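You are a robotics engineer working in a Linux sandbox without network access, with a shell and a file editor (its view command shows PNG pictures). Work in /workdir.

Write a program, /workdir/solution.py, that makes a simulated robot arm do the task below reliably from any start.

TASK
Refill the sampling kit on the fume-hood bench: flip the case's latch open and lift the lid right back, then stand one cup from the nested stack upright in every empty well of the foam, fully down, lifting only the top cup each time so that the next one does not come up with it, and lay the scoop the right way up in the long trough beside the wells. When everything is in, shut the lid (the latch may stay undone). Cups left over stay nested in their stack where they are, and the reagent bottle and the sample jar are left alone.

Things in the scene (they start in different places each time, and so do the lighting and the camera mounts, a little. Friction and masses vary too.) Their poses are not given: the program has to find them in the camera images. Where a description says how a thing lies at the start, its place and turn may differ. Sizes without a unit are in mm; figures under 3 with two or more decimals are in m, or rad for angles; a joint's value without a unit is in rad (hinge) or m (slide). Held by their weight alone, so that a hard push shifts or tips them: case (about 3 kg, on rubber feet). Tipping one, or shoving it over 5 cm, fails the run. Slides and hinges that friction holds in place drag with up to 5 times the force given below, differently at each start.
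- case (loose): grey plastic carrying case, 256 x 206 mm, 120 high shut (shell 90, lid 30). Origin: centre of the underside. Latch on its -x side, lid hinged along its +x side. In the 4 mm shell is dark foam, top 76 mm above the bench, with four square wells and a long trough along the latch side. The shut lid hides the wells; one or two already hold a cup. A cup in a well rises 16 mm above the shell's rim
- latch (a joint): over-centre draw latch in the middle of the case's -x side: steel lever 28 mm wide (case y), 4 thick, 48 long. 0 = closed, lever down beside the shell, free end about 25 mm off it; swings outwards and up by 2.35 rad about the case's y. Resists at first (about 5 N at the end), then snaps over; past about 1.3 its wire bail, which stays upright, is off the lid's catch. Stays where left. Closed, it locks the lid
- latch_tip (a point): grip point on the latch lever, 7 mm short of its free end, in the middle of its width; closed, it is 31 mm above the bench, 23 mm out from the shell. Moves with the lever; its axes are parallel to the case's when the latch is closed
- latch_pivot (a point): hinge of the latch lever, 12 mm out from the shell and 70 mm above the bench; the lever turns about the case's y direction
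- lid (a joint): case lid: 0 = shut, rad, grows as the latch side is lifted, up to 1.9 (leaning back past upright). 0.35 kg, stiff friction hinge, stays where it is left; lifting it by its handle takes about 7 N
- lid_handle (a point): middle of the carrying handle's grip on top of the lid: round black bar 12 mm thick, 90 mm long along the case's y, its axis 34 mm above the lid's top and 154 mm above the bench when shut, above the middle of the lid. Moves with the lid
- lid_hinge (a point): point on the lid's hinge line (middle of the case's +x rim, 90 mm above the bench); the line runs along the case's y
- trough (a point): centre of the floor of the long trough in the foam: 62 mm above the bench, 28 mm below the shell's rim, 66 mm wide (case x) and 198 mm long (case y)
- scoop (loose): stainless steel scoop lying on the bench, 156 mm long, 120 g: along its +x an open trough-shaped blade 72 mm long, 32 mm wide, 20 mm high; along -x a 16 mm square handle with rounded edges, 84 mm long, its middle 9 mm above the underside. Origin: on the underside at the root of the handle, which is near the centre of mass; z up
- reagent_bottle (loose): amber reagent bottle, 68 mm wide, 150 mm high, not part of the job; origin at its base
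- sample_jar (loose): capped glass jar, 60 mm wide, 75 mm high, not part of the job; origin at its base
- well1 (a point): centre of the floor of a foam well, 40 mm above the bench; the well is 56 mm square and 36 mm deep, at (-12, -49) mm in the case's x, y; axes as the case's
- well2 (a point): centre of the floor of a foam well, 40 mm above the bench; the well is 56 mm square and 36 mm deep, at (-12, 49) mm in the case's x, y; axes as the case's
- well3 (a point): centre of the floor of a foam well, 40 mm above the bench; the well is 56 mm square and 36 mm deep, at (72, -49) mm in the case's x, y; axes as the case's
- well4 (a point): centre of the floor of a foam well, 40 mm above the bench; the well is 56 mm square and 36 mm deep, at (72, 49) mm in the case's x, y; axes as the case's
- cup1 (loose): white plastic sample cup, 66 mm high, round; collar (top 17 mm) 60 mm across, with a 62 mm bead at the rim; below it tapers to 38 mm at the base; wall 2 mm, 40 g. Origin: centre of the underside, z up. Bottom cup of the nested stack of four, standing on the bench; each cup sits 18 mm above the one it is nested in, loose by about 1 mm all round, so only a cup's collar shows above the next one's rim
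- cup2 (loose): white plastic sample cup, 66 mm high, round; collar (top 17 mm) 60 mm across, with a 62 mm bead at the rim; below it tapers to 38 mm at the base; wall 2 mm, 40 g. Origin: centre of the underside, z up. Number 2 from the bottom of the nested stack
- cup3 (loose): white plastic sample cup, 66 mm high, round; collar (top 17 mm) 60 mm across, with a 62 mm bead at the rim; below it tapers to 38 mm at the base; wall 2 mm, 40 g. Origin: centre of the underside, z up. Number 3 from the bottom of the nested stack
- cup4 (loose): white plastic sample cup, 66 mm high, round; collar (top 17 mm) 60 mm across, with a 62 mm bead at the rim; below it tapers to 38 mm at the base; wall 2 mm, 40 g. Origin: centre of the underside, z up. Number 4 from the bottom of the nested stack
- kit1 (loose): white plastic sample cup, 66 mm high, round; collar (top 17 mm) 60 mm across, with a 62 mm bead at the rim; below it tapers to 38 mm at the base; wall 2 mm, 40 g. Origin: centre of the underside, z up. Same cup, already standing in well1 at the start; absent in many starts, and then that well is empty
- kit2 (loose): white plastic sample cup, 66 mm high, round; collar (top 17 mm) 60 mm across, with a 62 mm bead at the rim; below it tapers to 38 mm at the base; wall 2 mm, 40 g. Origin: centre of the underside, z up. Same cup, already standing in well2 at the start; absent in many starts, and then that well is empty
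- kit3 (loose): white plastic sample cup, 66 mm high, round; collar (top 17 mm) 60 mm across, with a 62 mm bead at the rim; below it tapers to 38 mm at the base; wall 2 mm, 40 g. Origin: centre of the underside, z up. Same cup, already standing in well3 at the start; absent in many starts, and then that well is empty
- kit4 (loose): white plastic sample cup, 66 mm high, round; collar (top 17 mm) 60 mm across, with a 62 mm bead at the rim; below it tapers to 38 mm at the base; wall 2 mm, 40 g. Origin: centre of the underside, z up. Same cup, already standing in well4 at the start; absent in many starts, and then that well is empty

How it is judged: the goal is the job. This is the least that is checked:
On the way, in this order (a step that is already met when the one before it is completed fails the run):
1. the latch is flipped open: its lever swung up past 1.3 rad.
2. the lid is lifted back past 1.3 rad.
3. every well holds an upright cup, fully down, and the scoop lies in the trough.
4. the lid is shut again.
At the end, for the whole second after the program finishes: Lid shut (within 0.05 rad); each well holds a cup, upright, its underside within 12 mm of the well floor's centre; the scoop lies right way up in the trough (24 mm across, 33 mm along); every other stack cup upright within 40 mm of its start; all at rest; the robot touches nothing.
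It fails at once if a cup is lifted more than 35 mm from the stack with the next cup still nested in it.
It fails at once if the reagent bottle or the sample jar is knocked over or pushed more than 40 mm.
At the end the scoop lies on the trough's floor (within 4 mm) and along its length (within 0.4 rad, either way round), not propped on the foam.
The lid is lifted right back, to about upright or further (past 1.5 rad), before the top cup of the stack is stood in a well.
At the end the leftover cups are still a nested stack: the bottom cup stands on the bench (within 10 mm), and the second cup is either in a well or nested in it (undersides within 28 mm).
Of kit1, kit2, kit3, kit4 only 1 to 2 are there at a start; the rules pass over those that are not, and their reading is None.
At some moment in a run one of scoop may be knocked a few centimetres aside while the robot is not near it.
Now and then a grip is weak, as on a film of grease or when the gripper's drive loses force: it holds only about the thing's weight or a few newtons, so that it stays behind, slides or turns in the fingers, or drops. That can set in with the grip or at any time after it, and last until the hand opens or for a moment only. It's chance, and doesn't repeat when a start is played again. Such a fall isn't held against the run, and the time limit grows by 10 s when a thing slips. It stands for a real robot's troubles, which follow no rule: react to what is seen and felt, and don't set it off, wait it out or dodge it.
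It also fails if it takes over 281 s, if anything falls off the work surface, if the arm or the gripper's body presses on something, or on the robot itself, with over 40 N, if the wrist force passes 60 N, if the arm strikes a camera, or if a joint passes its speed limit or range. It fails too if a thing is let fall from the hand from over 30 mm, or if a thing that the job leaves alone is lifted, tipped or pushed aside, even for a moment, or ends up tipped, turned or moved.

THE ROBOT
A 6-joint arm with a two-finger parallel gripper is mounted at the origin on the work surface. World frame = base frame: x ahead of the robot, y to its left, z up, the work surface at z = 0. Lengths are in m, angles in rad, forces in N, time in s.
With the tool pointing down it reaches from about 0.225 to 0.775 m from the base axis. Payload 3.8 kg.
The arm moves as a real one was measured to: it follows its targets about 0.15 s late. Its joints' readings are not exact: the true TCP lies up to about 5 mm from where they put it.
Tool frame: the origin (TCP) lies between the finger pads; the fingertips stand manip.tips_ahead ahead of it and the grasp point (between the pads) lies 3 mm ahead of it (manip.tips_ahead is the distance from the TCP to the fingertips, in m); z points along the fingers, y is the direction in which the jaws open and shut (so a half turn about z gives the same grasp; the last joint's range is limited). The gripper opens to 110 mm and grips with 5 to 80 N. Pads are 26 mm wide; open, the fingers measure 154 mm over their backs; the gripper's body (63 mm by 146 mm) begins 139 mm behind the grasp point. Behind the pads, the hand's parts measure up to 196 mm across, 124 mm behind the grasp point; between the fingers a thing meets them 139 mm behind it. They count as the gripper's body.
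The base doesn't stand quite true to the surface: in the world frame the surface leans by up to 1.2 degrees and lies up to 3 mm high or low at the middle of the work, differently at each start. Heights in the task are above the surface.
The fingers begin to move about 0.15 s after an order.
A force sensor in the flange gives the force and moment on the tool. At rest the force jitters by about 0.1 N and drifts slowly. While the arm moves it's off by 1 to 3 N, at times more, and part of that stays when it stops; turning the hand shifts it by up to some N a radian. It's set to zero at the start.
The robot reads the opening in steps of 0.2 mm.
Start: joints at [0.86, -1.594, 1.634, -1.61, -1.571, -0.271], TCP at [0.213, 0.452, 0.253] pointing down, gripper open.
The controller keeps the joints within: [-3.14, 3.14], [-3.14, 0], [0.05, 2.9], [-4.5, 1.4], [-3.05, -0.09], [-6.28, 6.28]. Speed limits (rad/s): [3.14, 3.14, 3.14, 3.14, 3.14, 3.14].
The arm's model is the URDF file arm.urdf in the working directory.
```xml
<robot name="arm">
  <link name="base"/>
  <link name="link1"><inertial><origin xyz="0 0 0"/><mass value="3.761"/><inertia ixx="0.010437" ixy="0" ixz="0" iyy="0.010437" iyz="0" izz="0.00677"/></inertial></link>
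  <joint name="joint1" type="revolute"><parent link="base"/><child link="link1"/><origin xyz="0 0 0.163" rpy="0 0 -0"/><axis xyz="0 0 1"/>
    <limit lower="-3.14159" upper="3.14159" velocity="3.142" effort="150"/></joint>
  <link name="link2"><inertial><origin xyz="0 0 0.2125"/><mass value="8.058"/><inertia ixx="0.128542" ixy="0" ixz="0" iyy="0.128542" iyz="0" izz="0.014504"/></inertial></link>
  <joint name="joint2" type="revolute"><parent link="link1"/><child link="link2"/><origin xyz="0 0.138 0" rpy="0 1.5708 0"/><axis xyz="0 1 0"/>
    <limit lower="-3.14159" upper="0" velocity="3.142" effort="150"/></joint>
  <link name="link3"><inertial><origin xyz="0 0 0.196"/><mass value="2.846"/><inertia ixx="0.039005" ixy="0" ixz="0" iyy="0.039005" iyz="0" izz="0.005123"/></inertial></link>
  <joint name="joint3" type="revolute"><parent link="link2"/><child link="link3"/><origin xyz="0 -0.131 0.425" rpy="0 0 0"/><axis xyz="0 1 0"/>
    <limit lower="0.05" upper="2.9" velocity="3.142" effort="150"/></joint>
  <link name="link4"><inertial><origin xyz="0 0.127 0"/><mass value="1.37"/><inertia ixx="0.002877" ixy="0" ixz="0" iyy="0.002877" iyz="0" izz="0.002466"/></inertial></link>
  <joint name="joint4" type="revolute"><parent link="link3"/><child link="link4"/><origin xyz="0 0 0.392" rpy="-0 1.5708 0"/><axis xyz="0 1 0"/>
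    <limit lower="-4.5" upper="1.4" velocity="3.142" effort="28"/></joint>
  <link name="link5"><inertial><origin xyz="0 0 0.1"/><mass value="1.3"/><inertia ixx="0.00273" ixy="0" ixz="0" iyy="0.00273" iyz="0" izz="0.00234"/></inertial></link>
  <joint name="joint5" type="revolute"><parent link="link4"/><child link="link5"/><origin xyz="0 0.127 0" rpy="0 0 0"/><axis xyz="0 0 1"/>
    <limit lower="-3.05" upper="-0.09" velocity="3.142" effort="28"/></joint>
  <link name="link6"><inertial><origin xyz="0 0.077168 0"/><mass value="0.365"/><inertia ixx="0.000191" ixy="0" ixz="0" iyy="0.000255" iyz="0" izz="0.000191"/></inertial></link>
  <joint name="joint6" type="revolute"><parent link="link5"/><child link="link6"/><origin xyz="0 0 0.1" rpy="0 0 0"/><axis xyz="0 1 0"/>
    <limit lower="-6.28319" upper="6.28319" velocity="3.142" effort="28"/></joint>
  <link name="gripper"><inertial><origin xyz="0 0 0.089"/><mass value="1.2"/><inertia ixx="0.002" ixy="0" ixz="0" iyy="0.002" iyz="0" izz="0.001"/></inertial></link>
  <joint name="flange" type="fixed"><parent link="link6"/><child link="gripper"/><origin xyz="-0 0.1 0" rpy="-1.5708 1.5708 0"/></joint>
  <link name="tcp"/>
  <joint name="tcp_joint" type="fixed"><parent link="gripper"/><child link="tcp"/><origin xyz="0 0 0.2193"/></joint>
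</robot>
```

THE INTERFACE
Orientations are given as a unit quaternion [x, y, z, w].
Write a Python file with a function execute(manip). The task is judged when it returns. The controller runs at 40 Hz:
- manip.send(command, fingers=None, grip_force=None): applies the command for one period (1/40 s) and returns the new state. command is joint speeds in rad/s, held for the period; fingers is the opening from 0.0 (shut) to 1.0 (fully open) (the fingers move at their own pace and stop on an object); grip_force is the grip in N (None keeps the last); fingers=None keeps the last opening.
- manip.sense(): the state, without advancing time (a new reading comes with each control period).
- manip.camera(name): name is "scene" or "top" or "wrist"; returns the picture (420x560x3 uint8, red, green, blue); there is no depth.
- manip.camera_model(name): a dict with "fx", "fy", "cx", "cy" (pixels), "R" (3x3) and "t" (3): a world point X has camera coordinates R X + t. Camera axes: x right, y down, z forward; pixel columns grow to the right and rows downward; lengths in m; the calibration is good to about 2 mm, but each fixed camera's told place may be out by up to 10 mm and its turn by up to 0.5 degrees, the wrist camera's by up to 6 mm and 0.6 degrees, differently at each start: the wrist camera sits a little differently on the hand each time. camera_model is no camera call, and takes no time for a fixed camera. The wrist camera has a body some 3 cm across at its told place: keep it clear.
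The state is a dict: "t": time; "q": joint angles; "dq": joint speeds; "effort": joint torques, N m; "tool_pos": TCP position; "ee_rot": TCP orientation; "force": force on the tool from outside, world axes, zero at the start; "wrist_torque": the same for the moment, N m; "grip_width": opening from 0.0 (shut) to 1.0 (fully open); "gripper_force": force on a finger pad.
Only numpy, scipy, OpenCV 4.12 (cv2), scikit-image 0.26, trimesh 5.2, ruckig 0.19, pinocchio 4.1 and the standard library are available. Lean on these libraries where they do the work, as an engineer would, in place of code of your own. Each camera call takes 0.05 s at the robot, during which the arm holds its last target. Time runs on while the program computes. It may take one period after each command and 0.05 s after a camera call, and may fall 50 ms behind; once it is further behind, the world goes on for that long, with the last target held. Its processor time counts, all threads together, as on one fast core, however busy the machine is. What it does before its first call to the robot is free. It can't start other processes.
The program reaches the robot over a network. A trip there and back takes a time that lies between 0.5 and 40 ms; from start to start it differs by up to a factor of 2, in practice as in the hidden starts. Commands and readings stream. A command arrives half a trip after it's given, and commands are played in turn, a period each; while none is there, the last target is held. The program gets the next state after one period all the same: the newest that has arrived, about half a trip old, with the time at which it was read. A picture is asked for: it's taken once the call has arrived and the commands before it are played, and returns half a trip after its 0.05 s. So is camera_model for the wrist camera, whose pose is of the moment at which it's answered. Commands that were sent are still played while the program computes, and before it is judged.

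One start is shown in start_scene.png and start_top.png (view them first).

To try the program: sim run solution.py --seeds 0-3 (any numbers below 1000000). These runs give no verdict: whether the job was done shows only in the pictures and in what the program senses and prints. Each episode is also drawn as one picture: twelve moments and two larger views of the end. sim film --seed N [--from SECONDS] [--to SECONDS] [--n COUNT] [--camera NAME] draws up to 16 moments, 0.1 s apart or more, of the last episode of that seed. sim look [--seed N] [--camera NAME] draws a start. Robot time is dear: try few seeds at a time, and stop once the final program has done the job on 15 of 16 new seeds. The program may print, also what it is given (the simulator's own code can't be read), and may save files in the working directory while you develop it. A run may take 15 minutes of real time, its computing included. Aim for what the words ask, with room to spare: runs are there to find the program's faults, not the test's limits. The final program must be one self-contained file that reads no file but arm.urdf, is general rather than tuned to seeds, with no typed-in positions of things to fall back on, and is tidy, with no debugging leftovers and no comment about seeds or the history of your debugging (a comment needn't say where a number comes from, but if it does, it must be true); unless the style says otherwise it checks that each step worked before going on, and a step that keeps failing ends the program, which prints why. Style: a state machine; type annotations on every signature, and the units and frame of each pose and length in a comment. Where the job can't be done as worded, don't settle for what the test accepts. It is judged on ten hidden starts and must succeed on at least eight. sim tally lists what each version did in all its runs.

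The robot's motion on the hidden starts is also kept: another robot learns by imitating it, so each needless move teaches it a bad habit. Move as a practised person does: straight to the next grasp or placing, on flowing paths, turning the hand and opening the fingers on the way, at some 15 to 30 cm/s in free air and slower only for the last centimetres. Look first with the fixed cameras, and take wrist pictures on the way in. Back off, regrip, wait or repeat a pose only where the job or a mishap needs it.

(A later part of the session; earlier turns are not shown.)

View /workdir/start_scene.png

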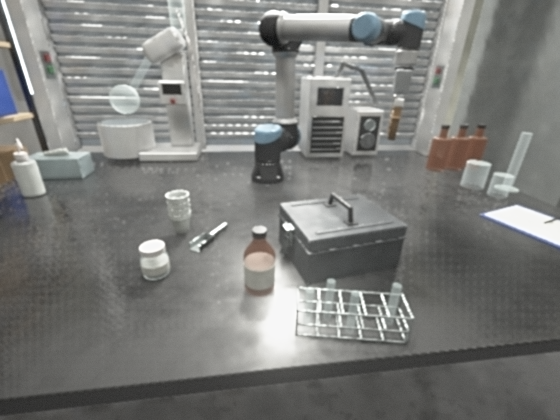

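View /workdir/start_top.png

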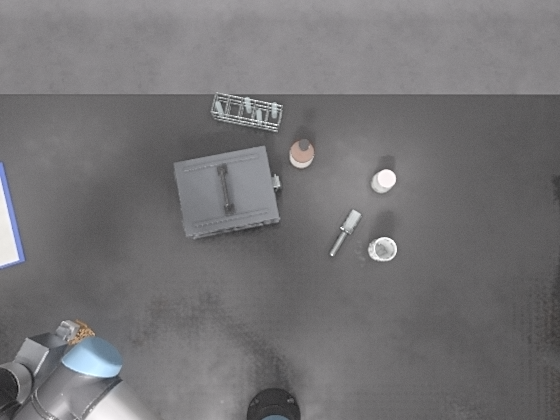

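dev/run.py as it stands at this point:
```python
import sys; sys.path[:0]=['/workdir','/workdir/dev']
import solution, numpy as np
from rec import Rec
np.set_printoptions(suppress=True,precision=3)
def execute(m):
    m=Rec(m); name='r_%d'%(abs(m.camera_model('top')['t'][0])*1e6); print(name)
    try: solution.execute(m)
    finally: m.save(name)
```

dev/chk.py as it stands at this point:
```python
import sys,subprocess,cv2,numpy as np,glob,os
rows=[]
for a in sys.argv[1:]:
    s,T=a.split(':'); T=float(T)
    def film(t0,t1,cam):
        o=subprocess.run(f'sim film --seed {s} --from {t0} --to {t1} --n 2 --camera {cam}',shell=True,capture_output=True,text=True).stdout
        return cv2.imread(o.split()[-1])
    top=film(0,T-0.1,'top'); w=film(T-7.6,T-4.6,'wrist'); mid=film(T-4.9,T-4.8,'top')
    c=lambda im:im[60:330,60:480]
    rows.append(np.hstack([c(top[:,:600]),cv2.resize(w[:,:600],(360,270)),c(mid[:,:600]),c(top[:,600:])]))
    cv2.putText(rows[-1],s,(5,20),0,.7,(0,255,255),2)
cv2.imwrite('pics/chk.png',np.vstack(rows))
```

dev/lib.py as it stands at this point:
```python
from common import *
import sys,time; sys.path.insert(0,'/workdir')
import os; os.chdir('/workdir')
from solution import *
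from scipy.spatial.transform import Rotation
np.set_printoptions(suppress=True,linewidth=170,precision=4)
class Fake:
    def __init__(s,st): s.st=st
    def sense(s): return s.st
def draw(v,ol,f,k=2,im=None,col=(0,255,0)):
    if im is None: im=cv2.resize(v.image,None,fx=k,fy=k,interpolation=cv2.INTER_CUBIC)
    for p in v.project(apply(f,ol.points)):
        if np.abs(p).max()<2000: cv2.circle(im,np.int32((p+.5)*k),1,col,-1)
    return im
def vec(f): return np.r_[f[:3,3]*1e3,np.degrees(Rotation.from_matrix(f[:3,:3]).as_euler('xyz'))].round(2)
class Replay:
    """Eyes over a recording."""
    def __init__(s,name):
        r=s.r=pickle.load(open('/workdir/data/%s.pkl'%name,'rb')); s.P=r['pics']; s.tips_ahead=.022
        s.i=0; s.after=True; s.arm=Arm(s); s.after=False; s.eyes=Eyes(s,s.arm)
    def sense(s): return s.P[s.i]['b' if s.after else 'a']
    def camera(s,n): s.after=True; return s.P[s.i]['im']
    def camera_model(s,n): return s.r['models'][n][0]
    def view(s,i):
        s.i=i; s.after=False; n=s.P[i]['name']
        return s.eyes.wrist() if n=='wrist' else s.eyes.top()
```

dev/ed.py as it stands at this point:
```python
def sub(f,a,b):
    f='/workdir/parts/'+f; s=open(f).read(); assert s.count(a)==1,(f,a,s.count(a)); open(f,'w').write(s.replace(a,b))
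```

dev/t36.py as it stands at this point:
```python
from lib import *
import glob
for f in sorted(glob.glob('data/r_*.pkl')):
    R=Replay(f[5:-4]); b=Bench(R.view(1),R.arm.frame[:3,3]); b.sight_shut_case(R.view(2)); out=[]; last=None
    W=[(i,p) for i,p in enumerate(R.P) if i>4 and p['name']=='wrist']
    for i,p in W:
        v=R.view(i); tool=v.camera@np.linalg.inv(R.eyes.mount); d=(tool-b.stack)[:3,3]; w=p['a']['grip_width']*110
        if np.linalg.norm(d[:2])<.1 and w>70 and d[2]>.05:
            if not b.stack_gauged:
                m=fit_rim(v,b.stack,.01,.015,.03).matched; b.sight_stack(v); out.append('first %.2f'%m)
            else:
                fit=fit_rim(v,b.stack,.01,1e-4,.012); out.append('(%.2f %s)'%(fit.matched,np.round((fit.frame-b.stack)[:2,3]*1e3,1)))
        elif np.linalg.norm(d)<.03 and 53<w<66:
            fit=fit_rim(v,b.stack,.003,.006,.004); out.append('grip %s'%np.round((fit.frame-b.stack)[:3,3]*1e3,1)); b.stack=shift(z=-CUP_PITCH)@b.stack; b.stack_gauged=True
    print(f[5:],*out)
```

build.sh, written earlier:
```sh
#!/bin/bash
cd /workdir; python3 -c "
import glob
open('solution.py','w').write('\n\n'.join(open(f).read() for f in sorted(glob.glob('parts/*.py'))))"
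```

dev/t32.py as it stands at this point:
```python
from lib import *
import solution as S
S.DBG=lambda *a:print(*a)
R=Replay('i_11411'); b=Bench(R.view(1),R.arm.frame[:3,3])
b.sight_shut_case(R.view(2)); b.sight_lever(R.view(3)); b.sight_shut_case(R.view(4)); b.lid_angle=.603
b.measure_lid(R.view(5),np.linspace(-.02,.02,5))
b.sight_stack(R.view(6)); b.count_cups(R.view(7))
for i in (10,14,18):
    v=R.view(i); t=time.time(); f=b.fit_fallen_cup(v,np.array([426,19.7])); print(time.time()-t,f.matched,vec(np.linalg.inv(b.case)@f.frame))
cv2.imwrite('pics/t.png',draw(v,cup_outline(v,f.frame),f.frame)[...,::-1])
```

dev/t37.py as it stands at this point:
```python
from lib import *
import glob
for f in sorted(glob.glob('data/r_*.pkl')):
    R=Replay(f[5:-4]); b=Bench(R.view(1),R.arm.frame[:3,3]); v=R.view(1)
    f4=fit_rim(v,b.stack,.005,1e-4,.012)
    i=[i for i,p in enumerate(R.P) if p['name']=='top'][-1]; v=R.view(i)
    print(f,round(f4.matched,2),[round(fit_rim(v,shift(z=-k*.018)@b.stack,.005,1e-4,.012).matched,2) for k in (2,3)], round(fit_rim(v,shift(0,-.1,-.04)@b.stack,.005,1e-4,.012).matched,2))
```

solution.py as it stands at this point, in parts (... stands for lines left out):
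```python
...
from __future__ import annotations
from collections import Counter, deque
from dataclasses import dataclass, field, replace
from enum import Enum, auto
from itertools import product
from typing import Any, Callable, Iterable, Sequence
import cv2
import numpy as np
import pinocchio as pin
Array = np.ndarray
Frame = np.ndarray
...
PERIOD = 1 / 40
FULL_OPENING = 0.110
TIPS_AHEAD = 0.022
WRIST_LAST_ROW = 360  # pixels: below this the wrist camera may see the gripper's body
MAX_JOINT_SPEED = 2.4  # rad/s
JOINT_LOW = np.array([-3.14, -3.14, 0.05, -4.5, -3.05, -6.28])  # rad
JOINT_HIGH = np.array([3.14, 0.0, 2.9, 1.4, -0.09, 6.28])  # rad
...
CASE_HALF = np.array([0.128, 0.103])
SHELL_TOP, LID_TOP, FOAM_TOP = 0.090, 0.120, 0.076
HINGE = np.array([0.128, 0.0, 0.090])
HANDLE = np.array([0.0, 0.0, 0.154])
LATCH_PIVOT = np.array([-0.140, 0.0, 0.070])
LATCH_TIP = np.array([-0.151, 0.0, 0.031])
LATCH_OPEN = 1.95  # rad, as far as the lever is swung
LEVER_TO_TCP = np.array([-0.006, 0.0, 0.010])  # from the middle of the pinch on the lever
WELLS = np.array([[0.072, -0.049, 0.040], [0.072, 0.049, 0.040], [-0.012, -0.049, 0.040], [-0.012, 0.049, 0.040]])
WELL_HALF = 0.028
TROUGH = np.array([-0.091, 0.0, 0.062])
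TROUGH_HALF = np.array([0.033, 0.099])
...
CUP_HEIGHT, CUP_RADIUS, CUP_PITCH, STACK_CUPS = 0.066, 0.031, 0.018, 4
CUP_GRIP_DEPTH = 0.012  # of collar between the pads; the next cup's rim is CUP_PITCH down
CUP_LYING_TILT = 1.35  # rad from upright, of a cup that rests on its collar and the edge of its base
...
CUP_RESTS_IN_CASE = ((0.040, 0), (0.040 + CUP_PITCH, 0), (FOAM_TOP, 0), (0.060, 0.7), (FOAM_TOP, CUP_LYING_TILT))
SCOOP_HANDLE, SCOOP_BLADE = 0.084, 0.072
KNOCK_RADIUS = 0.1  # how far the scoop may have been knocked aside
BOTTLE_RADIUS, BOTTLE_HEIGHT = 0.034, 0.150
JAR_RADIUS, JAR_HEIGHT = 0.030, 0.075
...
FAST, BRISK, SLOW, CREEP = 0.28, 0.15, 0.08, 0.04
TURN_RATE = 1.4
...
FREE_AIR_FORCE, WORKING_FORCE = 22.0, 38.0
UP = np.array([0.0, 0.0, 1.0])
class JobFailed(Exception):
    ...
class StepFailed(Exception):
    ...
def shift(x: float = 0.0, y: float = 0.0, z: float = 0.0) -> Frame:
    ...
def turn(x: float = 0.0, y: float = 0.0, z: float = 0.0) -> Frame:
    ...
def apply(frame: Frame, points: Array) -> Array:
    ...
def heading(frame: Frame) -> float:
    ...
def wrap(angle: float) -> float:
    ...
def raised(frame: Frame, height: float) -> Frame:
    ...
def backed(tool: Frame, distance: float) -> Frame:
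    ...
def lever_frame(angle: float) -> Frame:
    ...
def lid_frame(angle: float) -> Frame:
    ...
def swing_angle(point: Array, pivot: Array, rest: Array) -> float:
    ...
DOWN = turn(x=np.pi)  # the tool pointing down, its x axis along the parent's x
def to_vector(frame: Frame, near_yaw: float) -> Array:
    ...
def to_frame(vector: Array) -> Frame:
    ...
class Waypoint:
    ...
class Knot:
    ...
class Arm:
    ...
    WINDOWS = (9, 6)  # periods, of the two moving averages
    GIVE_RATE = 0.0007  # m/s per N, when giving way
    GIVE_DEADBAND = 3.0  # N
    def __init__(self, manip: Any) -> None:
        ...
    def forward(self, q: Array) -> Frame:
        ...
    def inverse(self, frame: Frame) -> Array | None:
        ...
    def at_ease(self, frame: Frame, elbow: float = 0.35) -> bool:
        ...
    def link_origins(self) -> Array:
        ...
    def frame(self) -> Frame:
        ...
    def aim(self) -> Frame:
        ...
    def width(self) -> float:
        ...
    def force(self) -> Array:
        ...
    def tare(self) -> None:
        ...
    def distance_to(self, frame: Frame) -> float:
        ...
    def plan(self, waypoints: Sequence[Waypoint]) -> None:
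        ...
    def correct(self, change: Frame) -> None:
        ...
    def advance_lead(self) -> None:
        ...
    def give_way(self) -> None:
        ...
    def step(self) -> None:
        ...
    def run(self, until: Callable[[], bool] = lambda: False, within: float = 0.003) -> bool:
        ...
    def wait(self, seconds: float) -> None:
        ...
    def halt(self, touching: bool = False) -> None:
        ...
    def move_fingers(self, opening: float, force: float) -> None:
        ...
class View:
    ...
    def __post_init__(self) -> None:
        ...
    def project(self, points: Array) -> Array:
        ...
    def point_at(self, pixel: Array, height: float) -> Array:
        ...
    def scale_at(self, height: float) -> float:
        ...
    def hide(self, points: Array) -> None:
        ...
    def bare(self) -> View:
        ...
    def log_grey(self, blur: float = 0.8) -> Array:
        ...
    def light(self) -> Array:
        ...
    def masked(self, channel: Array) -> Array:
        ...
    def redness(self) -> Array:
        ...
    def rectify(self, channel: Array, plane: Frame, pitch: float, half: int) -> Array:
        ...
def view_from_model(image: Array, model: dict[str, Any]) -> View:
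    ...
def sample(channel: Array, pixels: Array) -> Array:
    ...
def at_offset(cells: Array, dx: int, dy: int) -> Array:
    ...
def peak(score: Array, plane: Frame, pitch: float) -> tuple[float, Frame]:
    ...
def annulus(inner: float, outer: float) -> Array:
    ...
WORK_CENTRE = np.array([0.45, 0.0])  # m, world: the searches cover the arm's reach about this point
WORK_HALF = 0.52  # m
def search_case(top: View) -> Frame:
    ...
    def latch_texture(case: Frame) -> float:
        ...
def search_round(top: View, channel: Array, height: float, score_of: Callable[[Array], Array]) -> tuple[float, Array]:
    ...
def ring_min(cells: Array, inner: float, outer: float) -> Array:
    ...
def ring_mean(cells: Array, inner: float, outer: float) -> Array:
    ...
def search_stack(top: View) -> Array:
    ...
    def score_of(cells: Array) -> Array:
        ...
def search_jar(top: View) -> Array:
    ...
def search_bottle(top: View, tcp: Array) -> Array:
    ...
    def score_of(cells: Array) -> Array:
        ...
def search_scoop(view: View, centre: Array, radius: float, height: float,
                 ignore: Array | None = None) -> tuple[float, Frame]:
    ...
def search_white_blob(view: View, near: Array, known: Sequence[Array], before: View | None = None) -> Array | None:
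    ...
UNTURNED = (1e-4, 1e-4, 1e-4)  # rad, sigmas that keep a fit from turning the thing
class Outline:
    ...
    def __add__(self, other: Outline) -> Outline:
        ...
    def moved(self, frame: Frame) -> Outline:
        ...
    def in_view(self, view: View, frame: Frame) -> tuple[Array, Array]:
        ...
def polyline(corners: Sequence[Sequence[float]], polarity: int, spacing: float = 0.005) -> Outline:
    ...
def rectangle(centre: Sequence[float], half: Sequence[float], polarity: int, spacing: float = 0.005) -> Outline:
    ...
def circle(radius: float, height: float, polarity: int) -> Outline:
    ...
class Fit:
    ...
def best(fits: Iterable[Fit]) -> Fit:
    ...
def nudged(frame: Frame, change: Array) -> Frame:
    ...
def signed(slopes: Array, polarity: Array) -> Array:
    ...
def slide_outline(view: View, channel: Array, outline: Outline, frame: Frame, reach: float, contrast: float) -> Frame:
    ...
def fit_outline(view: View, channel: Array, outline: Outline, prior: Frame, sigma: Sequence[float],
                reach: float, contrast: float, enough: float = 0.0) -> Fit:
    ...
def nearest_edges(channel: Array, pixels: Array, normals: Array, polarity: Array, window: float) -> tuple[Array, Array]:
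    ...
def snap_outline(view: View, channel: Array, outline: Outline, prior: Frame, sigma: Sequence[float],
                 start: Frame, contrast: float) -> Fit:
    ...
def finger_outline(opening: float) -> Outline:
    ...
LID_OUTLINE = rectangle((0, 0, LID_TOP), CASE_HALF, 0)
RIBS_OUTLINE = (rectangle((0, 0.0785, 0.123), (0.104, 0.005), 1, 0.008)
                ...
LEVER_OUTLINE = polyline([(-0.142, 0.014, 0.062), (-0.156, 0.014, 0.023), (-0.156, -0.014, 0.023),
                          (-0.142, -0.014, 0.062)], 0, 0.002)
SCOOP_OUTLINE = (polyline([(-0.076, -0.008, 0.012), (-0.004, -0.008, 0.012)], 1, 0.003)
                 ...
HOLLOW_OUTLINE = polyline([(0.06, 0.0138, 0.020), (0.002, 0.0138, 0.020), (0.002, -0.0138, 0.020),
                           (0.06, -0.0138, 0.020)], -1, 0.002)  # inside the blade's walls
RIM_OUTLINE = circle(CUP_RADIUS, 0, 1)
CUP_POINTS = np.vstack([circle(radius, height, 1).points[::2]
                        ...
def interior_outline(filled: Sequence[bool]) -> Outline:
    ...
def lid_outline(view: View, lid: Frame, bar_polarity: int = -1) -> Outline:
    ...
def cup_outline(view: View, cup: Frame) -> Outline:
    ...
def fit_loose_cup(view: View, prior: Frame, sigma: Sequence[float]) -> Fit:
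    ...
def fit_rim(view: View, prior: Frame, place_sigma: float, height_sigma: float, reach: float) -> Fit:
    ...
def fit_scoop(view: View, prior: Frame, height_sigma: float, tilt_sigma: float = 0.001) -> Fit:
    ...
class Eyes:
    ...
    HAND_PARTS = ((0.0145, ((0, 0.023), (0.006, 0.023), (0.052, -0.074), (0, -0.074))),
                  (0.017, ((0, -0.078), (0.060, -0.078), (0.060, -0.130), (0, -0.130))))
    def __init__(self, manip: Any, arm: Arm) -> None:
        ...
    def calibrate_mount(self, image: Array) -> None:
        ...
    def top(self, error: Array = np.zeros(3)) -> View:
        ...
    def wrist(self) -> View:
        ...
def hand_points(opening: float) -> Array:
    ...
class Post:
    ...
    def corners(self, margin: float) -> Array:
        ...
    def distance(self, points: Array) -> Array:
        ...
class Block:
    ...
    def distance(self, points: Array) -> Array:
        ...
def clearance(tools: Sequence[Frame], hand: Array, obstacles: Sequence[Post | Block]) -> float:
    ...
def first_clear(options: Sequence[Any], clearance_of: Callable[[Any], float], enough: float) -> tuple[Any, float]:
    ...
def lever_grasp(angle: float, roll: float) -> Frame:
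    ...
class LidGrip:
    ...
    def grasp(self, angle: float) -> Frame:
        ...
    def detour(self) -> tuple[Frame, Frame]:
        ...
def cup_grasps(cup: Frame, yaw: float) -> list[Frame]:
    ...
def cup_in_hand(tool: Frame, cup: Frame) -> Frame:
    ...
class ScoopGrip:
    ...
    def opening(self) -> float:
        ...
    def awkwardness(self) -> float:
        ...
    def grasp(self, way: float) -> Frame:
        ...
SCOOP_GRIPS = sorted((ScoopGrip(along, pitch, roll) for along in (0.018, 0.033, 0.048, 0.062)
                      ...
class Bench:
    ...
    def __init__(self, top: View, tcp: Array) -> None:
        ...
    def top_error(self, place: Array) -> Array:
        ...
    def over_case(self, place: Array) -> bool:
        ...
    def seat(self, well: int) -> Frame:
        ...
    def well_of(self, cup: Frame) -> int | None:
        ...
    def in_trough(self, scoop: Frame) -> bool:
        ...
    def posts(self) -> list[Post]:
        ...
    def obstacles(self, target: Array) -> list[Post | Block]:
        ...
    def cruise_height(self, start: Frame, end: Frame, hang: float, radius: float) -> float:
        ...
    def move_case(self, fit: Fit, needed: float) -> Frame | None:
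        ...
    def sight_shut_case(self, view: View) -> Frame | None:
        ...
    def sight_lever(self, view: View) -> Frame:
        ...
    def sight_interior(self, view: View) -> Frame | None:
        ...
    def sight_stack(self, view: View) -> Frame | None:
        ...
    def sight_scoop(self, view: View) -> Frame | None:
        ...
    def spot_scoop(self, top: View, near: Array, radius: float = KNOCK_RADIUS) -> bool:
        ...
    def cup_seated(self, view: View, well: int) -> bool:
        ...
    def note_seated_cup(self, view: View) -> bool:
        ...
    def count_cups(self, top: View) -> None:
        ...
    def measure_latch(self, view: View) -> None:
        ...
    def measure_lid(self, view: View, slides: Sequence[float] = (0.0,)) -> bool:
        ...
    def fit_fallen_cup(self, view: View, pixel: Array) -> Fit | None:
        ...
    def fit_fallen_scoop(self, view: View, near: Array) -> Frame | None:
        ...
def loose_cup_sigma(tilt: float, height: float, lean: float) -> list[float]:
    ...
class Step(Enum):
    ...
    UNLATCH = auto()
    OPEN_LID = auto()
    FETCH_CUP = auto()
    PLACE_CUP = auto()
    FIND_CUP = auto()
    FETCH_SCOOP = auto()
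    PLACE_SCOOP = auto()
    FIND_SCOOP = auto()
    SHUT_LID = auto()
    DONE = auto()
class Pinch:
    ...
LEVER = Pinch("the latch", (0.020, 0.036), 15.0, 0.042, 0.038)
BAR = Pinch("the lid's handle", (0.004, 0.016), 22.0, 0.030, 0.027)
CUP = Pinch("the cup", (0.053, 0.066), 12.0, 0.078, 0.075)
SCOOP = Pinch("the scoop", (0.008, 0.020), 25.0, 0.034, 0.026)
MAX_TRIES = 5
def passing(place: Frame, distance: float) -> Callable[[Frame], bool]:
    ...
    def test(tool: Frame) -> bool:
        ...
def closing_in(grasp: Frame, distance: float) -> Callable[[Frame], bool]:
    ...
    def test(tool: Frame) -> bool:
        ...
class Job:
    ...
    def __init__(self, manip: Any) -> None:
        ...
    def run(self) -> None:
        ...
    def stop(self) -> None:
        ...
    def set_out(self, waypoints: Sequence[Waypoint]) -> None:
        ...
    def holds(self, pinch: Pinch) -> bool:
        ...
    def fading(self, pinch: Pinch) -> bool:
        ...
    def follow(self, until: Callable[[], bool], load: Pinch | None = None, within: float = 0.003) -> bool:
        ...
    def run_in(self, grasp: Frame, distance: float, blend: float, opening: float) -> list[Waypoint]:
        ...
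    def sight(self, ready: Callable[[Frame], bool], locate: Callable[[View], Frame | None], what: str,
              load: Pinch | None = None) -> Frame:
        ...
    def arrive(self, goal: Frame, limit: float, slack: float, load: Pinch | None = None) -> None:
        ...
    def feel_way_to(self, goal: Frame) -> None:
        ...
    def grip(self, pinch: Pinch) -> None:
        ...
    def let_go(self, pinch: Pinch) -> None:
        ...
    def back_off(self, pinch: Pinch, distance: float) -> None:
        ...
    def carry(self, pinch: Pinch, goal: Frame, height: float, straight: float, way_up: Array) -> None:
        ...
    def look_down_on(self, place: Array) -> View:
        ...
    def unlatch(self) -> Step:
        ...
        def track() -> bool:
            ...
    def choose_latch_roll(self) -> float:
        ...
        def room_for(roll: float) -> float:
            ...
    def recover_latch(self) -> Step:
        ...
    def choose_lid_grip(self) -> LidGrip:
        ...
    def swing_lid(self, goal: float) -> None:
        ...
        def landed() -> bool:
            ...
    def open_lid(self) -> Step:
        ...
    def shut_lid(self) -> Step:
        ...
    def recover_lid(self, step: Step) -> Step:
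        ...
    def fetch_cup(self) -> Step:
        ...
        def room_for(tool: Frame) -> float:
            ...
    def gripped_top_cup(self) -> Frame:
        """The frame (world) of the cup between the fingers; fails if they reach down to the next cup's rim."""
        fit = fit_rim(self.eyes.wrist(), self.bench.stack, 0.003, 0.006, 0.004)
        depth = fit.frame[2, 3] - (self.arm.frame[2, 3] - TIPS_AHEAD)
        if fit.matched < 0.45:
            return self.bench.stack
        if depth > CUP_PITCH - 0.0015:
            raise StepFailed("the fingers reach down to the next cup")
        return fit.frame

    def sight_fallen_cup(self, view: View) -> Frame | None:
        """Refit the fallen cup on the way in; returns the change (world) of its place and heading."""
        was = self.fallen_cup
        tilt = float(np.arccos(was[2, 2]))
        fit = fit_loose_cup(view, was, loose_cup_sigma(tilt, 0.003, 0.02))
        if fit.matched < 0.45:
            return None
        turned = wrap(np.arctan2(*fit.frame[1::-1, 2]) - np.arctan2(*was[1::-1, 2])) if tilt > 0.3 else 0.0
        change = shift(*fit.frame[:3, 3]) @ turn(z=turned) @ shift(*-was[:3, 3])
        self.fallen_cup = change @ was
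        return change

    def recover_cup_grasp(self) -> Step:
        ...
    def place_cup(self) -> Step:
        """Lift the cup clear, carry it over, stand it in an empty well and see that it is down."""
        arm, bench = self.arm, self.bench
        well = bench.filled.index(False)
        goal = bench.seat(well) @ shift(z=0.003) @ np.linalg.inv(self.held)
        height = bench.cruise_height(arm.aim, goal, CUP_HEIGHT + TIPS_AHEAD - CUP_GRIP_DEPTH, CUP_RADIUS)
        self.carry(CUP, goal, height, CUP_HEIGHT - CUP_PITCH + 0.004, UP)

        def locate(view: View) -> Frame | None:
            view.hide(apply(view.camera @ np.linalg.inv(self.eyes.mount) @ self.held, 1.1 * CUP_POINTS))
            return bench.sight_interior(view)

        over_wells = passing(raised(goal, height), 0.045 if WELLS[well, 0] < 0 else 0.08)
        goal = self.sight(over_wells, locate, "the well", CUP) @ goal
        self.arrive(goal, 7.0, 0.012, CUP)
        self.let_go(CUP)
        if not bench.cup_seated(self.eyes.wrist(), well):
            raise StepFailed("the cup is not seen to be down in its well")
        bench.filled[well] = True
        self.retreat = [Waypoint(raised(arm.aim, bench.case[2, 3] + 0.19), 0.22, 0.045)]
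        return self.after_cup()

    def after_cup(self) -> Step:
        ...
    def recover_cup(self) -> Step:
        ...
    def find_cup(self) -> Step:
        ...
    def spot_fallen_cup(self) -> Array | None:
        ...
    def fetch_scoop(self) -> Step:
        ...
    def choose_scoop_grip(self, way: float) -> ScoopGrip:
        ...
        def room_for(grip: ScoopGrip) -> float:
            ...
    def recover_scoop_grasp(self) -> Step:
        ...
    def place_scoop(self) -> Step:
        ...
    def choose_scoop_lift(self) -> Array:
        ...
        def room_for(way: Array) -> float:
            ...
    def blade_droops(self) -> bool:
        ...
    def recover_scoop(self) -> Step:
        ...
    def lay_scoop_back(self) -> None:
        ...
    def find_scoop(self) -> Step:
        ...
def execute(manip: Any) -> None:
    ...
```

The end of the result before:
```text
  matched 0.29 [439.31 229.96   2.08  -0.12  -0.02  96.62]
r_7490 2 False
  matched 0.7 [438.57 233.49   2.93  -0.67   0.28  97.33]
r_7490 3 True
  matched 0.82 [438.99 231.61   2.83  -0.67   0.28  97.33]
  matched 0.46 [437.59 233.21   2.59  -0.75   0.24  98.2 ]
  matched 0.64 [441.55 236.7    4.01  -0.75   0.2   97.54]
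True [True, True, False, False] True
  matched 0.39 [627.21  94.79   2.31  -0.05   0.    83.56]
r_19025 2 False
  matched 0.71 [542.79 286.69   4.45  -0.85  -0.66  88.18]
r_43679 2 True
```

```bash
cd /workdir; sim run dev/run.py --seeds 212,213,200 | tee /tmp/o.txt | grep -v "drawn\|printed"; python3 dev/chk.py $(grep -oP '^seed \K\d+: ran \([\d.]+' /tmp/o.txt | sed 's/ ran (//'); cd dev; python3 mkset.py | grep -A4 "7490\|19025\|43679"
```

View /workdir/pics/chk.png

```text
seed 212: ran (53.92 s, 0.4 s of it while the program computed)
  peaks (forces smoothed over 0.04 s; joint_speed as a share of its limit): {'wrist_N': 25.32, 'joint_speed': 0.57}
    r_7490
    PLACE_CUP: the cup is not seen to be down in its well
    The kit is refilled and its lid is shut.
seed 213: ran (48.81 s, 0.28 s of it while the program computed)
  peaks (forces smoothed over 0.04 s; joint_speed as a share of its limit): {'wrist_N': 19.59, 'joint_speed': 0.51}
    r_43679
    The kit is refilled and its lid is shut.
seed 200: ran (50.94 s, 0.41 s of it while the program computed)
  peaks (forces smoothed over 0.04 s; joint_speed as a share of its limit): {'wrist_N': 22.12, 'joint_speed': 0.5}
    r_19025
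    PLACE_CUP: the grip on the cup faded
    The kit is refilled and its lid is shut.
3 run
data/r_19025.pkl first 0.38 [ 4.05 -8.66 10.56 -0.12  0.18  1.08]
    lid 0.57 [-5.48  8.12  6.29 -0.06 -0.03  0.07]
    int 0.68 [ 7.04  0.91 -1.86 -0.03  0.04 -0.31]
    int 0.47 [ 4.82  1.56 -5.25  0.02  0.04 -0.17]
    int 0.65 [ 6.33  1.71 -2.68 -0.02  0.09 -0.38]
--
data/r_43679.pkl first 0.72 [ -5.17 -13.13   4.71  -0.85  -0.71   0.09]
    lid 0.77 [-1.96  0.52 -0.02 -0.05  0.35 -0.  ]
    int 0.64 [ 0.27 -1.57  1.29  0.1   0.08 -0.08]
    int 0.73 [ 1.2  -1.43  2.39 -0.04  0.15  0.1 ]
    int 0.46 [ 0.61 -1.04  1.83  0.03  0.01 -0.03]
--
data/r_7490.pkl first 0.31 [ 1.78 -0.13  2.76 -0.12 -0.34 -0.4 ]
    lid 0.55 [ 3.62  2.17 -2.38 -0.08  0.27  2.08]
    int 0.63 [ 6.05 -1.45  0.47 -0.02  0.01  1.36]
    int 0.44 [ 6.96 -0.92  0.95  0.01 -0.01  1.23]
    int 0.50 [ 7.68  0.07  2.21 -0.02  0.03  1.22]
```

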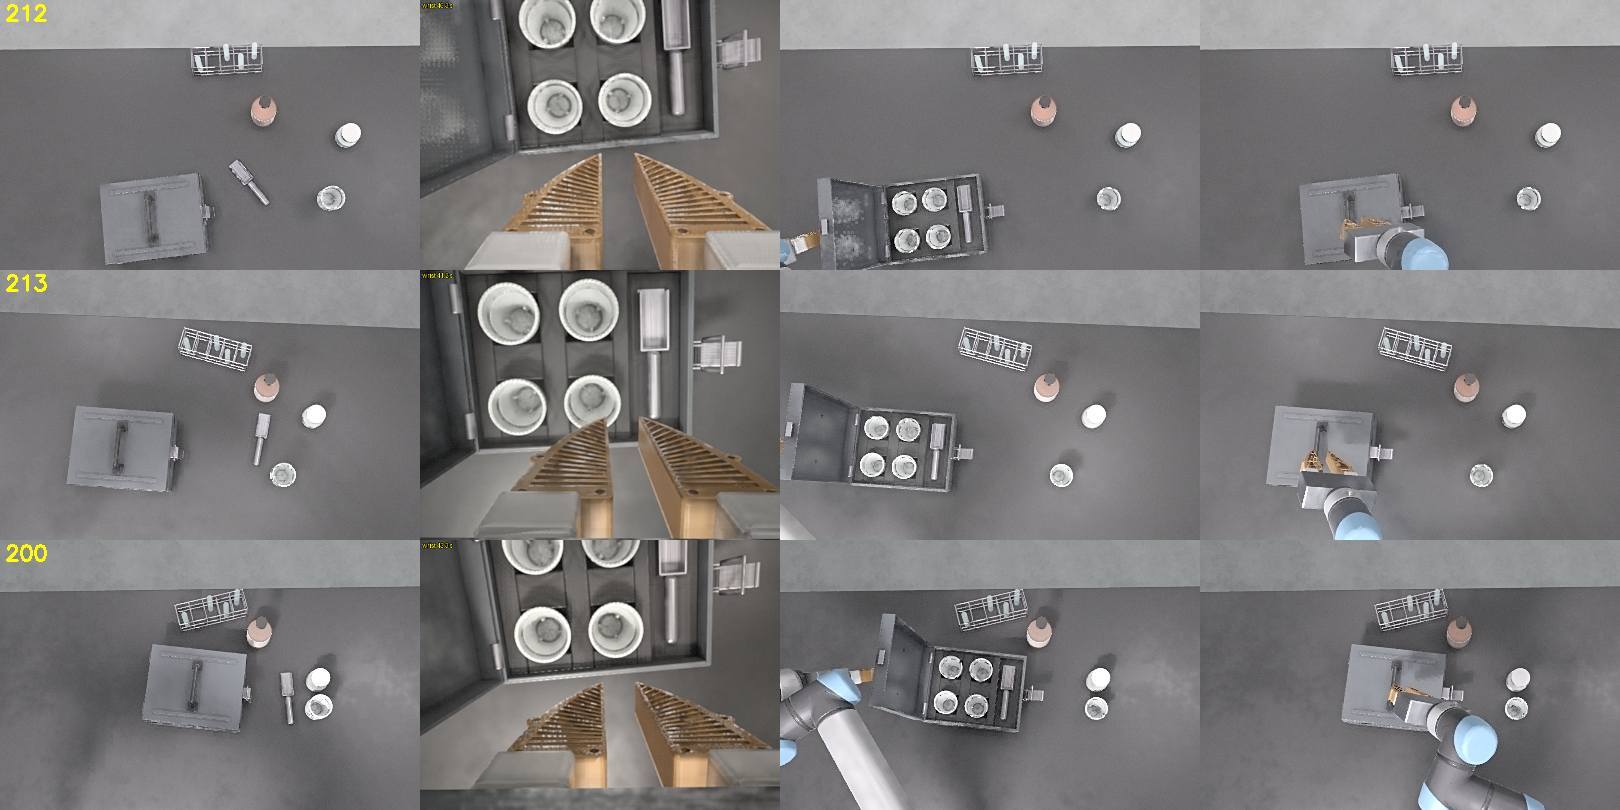

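```bash
cd /workdir/dev; cat > t43.py <<'E'
from lib import *
import glob
def replay(n,verbose=False):
    R=Replay(n); b=Bench(R.view(1),R.arm.frame[:3,3]); out=[]; ims=[]
    for i,p in enumerate(R.P):
        if i<2: continue
        v=R.view(i)
        if p['name']=='top':
            if b.filled is None: b.count_cups(v)
            continue
        tool=v.camera@np.linalg.inv(R.eyes.mount); loc=(np.linalg.inv(b.case)@tool)[:3,3]; w=p['a']['grip_width']*110
        A,B=R.arm.forward(np.array(p['a']['q'])),R.arm.forward(np.array(p['b']['q'])); sp=np.linalg.norm((A-B)[:3,3])/(p['b']['t']-p['a']['t'])
        if verbose: print(i,round(p['a']['t'],1),'v %.2f'%sp,(loc*1e3).round(),round(w))
        if b.filled is None and p['a']['t']<10:
            if loc[2]>.2: b.sight_shut_case(v)
            else: b.sight_lever(v)
        elif b.filled and not all(b.filled) and abs(loc[1])<.12 and loc[0]>-.13:
            if 53<w<66 and loc[2]>.18: v.hide(apply(tool@shift(z=.01)@DOWN,1.1*CUP_POINTS)); b.sight_interior(v)
            elif w>70 and loc[2]<.14:
                k=b.filled.index(False); f=fit_rim(v,b.seat(k),.005,.008,.008); out.append('(%.2f %s)'%(f.matched,vec(np.linalg.inv(b.seat(k))@f.frame)[:3].round(1))); b.filled[k]=True
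                vv=v.bare(); vv.image=v.image.copy(); vv.image[v.hidden>0]//=2
                ims.append(draw(vv,RIM_OUTLINE,f.frame,3,draw(vv,RIM_OUTLINE,b.seat(k),3,None,(255,0,0)))[450:1150,500:1200])
    print(n,*out); return ims
ims=replay('r_7490',True); cv2.imwrite('pics/t.png',np.hstack(ims)[...,::-1])
for f in sorted(glob.glob('data/r_*.pkl')): replay(f[5:-4])
E
python3 t43.py
```

View /workdir/pics/t.png

```text
2 1.6 v 0.26 [  8.  31. 264.] 110
3 2.1 v 0.00 [-24.  15. 260.] 110
4 3.5 v 0.05 [-177.    0.  142.] 42
5 7.8 v 0.06 [-61.  17. 221.] 38
6 15.2 v 0.09 [-412.   31.  224.] 78
8 16.8 v 0.00 [-472.   11.  134.] 57
9 19.3 v 0.11 [ -8. -42. 220.] 57
10 20.9 v 0.00 [ 71. -49. 125.] 73
12 22.9 v 0.00 [ 10.  -0. 290.] 110
13 24.9 v 0.10 [-421.    9.  214.] 78
15 26.4 v 0.00 [-476.   11.  115.] 58
16 28.8 v 0.12 [-55. -45. 220.] 58
17 30.4 v 0.00 [-10. -49. 117.] 73
18 32.5 v 0.10 [-420.    1.  197.] 78
20 34.1 v 0.00 [-476.    9.   97.] 58
21 36.6 v 0.10 [-54.  44. 221.] 58
22 38.1 v 0.00 [-12.  49. 120.] 73
24 40.3 v 0.07 [-276.  -56.  155.] 34
25 43.6 v 0.24 [-136.   -6.  212.] 14
26 45.0 v 0.00 [-89.  12.  90.] 24
28 52.5 v 0.02 [-36.  21. 210.] 34
r_7490 (0.43 [-3.4 -0.1  0.6]) (0.72 [-0.1  0.2  2.8]) (0.69 [-0.  -0.3  0.6])
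r_11411 (0.74 [-0.4 -1.   0.5]) (0.78 [-0.9 -0.1  0.9])
r_16262 (0.81 [-1.1 -0.1  1.1]) (0.80 [0.2 0.3 2.4]) (0.85 [-0.3  0.8  1.2])
r_19025 (0.74 [-0.5 -1.2  1.6]) (0.82 [-0.3 -0.3  1.9]) (0.76 [-0.1  0.1  0.2])
r_19529 (0.78 [-0.2 -0.   2.1]) (0.87 [-0.1  0.   1.5]) (0.81 [-0.7 -0.3  1.8])
r_21696 (0.71 [-0.7 -0.5  2.4]) (0.71 [-0.2 -0.2  1.1])
r_29371 (0.78 [-0.2 -0.5 -0.1]) (0.76 [-0.1  0.3  2.2])
r_30179 (0.72 [0.2 0.2 2.6]) (0.75 [0.2 0.2 2.8])
r_384 (0.83 [-1.9  0.   1.9]) (0.86 [-1.4  1.3  3.4]) (0.81 [-0.1  0.7  2.2])
r_43505 (0.70 [-2.4 -0.7  1.2]) (0.78 [-1.2  0.4  2.3]) (0.80 [-2.  -0.3  1.6])
r_43679 (0.83 [-0.4 -0.2  1.4]) (0.77 [-0.5 -0.2  1.3]) (0.82 [-0.5 -0.7  0.8])
r_5394 (0.80 [-2.3  1.2  1.5]) (0.73 [-2.   1.5  2.5])
r_7490 (0.43 [-3.4 -0.1  0.6]) (0.72 [-0.1  0.2  2.8]) (0.69 [-0.  -0.3  0.6])
r_9392 (0.73 [-0.7  0.1  1.9]) (0.79 [0.2 0.4 2.4]) (0.75 [-0.1  0.3  1.5])
r_9612 (0.74 [ 2.6 -0.1  1.7]) (0.69 [0.4 1.5 3. ]) (0.76 [-2.3  0.8  2.8])
r_9970 (0.86 [-0.3 -0.6  0.9]) (0.76 [-1.8  2.2  0.3])
```

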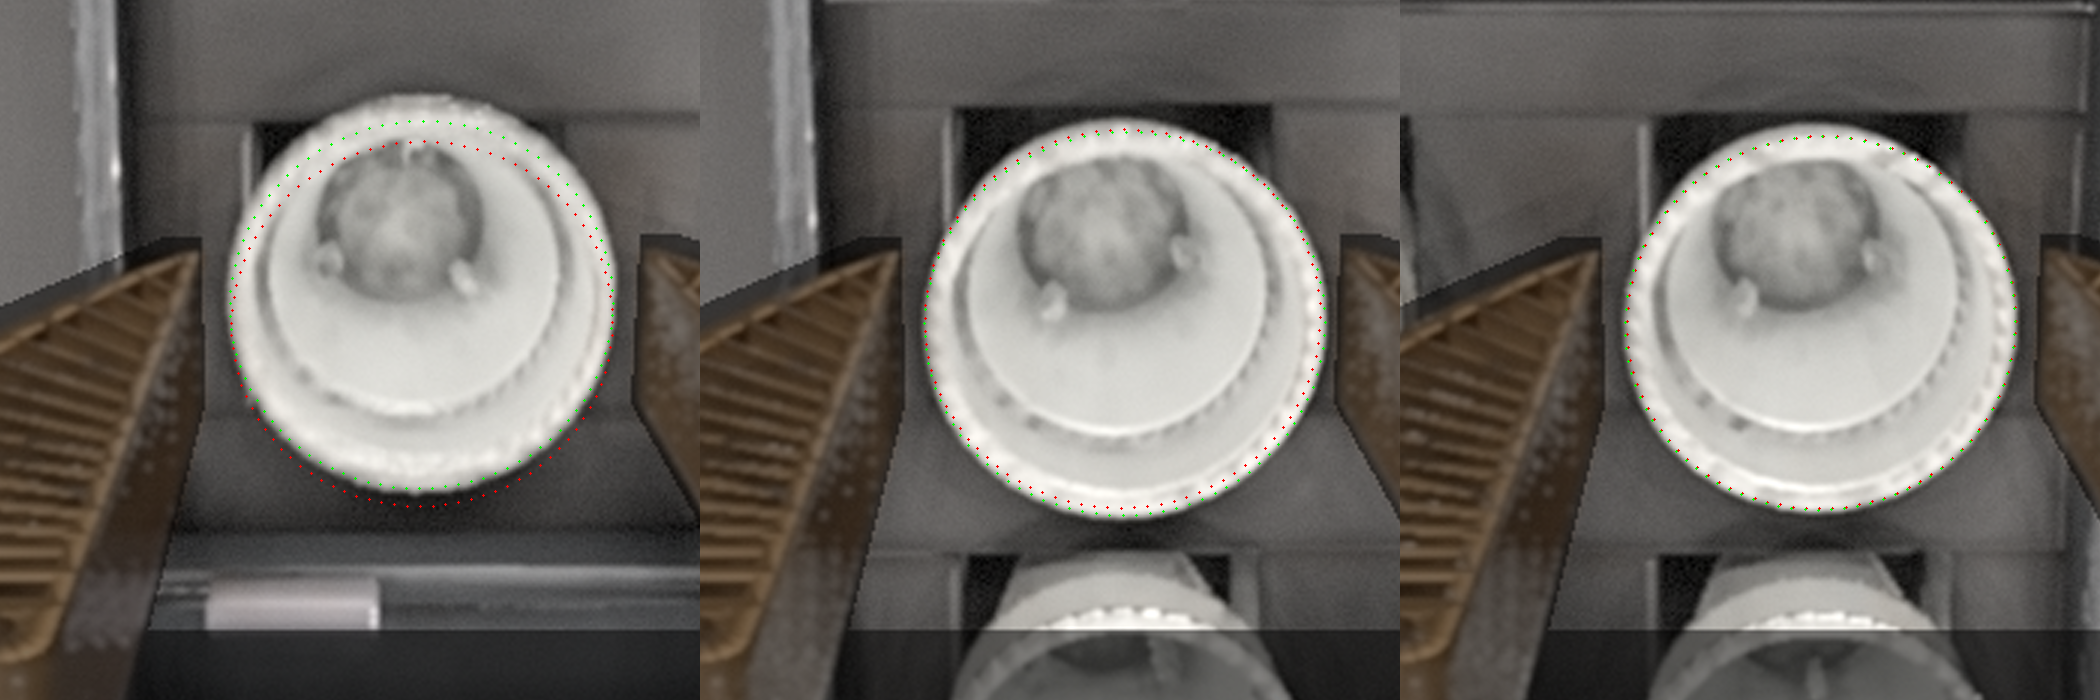

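```bash
cd /workdir/dev; python3 - <<'E'
from ed import sub
sub('6_job.py','''        if fit.matched < 0.45:
            return self.bench.stack
        if depth > CUP_PITCH''','''        if fit.matched < 0.45 or depth < CUP_GRIP_DEPTH - 0.004:  # the fit may have caught a lower cup's rim
            return self.bench.stack
        if depth > CUP_PITCH''')
sub('6_job.py','''        if not bench.cup_seated(self.eyes.wrist(), well):
            raise StepFailed("the cup is not seen to be down in its well")
''','''        if not bench.cup_seated(self.eyes.wrist(), well):
            arm.wait(0.3)  # it may still be rocking
            if not bench.cup_seated(self.eyes.wrist(), well):
                raise StepFailed("the cup is not seen to be down in its well")
''')
E
../build.sh; python3 t36.py; cd ..; sim run solution.py --seeds 216-219 | tee /tmp/o.txt | grep -v "drawn\|printed"; python3 dev/chk.py $(grep -oP '^seed \K\d+: ran \([\d.]+' /tmp/o.txt | sed 's/ ran (//')
```

View /workdir/pics/chk.png

```text
r_11411.pkl first 0.88 first 0.84
r_16262.pkl first 0.92 grip [ 0.3 -0.9 -1.1] (0.84 [ 0.7 -0.3]) grip [ 1.  -1.  -0.5] (0.96 [ 1.4 -0.6]) grip [ 1.7 -0.8 -1.2]
r_19025.pkl first 0.88 grip [-0.1 -0.5 -1.8] (0.79 [ 1.2 -1.6]) grip [ 1.3 -1.1 -0.8] (0.66 [ 1.  -1.3]) grip [-0.9  1.  -5.4]
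r_19529.pkl first 0.86 grip [-0.2  0.3 -2.6] (0.87 [ 0.7 -2.3]) grip [ 0.4 -0.2 -1.7] (0.82 [ 0.3 -0.8]) grip [ 0.1 -0.2 -2.3]
r_21696.pkl first 0.97 grip [ 0.2 -0.8 -1.2] (0.80 [ 1.3 -0.1]) grip [ 1.7 -0.7 -0.2]
r_29371.pkl first 0.86 grip [ 0.1 -0.6 -1. ] (0.87 [ 0.4 -0.5]) grip [ 0.7 -0.9  0. ]
r_30179.pkl first 0.89 grip [ 0.1  0.1 -1.8] (0.82 [ 0.4 -0.2]) grip [ 0.7 -0.3 -0.7]
r_384.pkl first 0.94 grip [ 0.1 -0.3 -2.7] (0.86 [ 0.8 -0.4]) grip [ 1.  -0.6 -1.9] (0.93 [ 0.4 -0.9]) grip [ 0.4 -0.6 -2.7]
r_43505.pkl first 0.92 grip [-0.1  0.1 -3.4] (0.84 [ 1.  -0.2]) grip [ 1.2 -0.2 -2.3] (0.74 [ 1.1 -1. ]) grip [ 1.3 -0.7 -2.7]
r_43679.pkl first 0.86 grip [-0.2 -0.2 -2.1] (0.86 [ 0.8 -0.3]) grip [ 0.7 -0.5 -1.1] (0.89 [ 0.7 -0.5]) grip [ 0.5  0.2 -2.9]
r_5394.pkl first 0.87 first 0.91
r_7490.pkl first 0.82 grip [-0.3  1.5 -5.5] (0.74 [ 0.8 -0.6]) grip [ 0.7  0.5 -3.5] (0.76 [ 1.1 -0.9]) grip [ 0.9  1.  -5.1]
r_9392.pkl first 0.89 grip [ 0.3 -1.7  1.6] (0.79 [ 0.4 -0.3]) grip [ 0.8 -1.2  1.1] (0.80 [ 0.6 -0.1]) grip [ 0.7  1.3 -3.6]
r_9612.pkl first 0.91 grip [-0.1  1.1 -1.5] (0.90 [ 0.1 -0.4]) grip [ 0.1  1.  -0.7] (0.87 [-0.5  1.2]) grip [-0.3  1.1 -1.6]
r_9970.pkl first 0.92 grip [ 0.5 -1.2 -2.5] (0.88 [ 1.5 -0.9]) grip [ 2.1 -1.9 -1.4]
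seed 216: ran (51.73 s, 0.09 s of it while the program computed)
  peaks (forces smoothed over 0.04 s; joint_speed as a share of its limit): {'wrist_N': 25.99, 'joint_speed': 0.41}
    PLACE_SCOOP: the grip on the scoop faded
    The kit is refilled and its lid is shut.
seed 217: ran (54.92 s, 0.19 s of it while the program computed)
  peaks (forces smoothed over 0.04 s; joint_speed as a share of its limit): {'wrist_N': 21.78, 'joint_speed': 0.5}
    The kit is refilled and its lid is shut.
seed 218: ran (53.15 s, 0.08 s of it while the program computed)
  peaks (forces smoothed over 0.04 s; joint_speed as a share of its limit): {'wrist_N': 24.53, 'joint_speed': 0.39}
    The kit is refilled and its lid is shut.
seed 219: ran (42.37 s, 0.89 s of it while the program computed)
  peaks (forces smoothed over 0.04 s; joint_speed as a share of its limit): {'wrist_N': 18.39, 'joint_speed': 0.53}
    FETCH_SCOOP: the fingers closed to 2 mm on the scoop
    FIND_SCOOP: no scoop that lies the right way up is in the wrist picture
    FIND_SCOOP: no scoop that lies the right way up is in the wrist picture
    FIND_SCOOP: no scoop that lies the right way up is in the wrist picture
    FIND_SCOOP: no scoop that lies the right way up is in the wrist picture
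    FETCH_SCOOP: the fingers closed to 2 mm on the scoop
    FIND_SCOOP: no scoop that lies the right way up is in the wrist picture
    Stopped: FIND_SCOOP failed 5 times, the last because no scoop that lies the right way up is in the wrist picture
4 run
```

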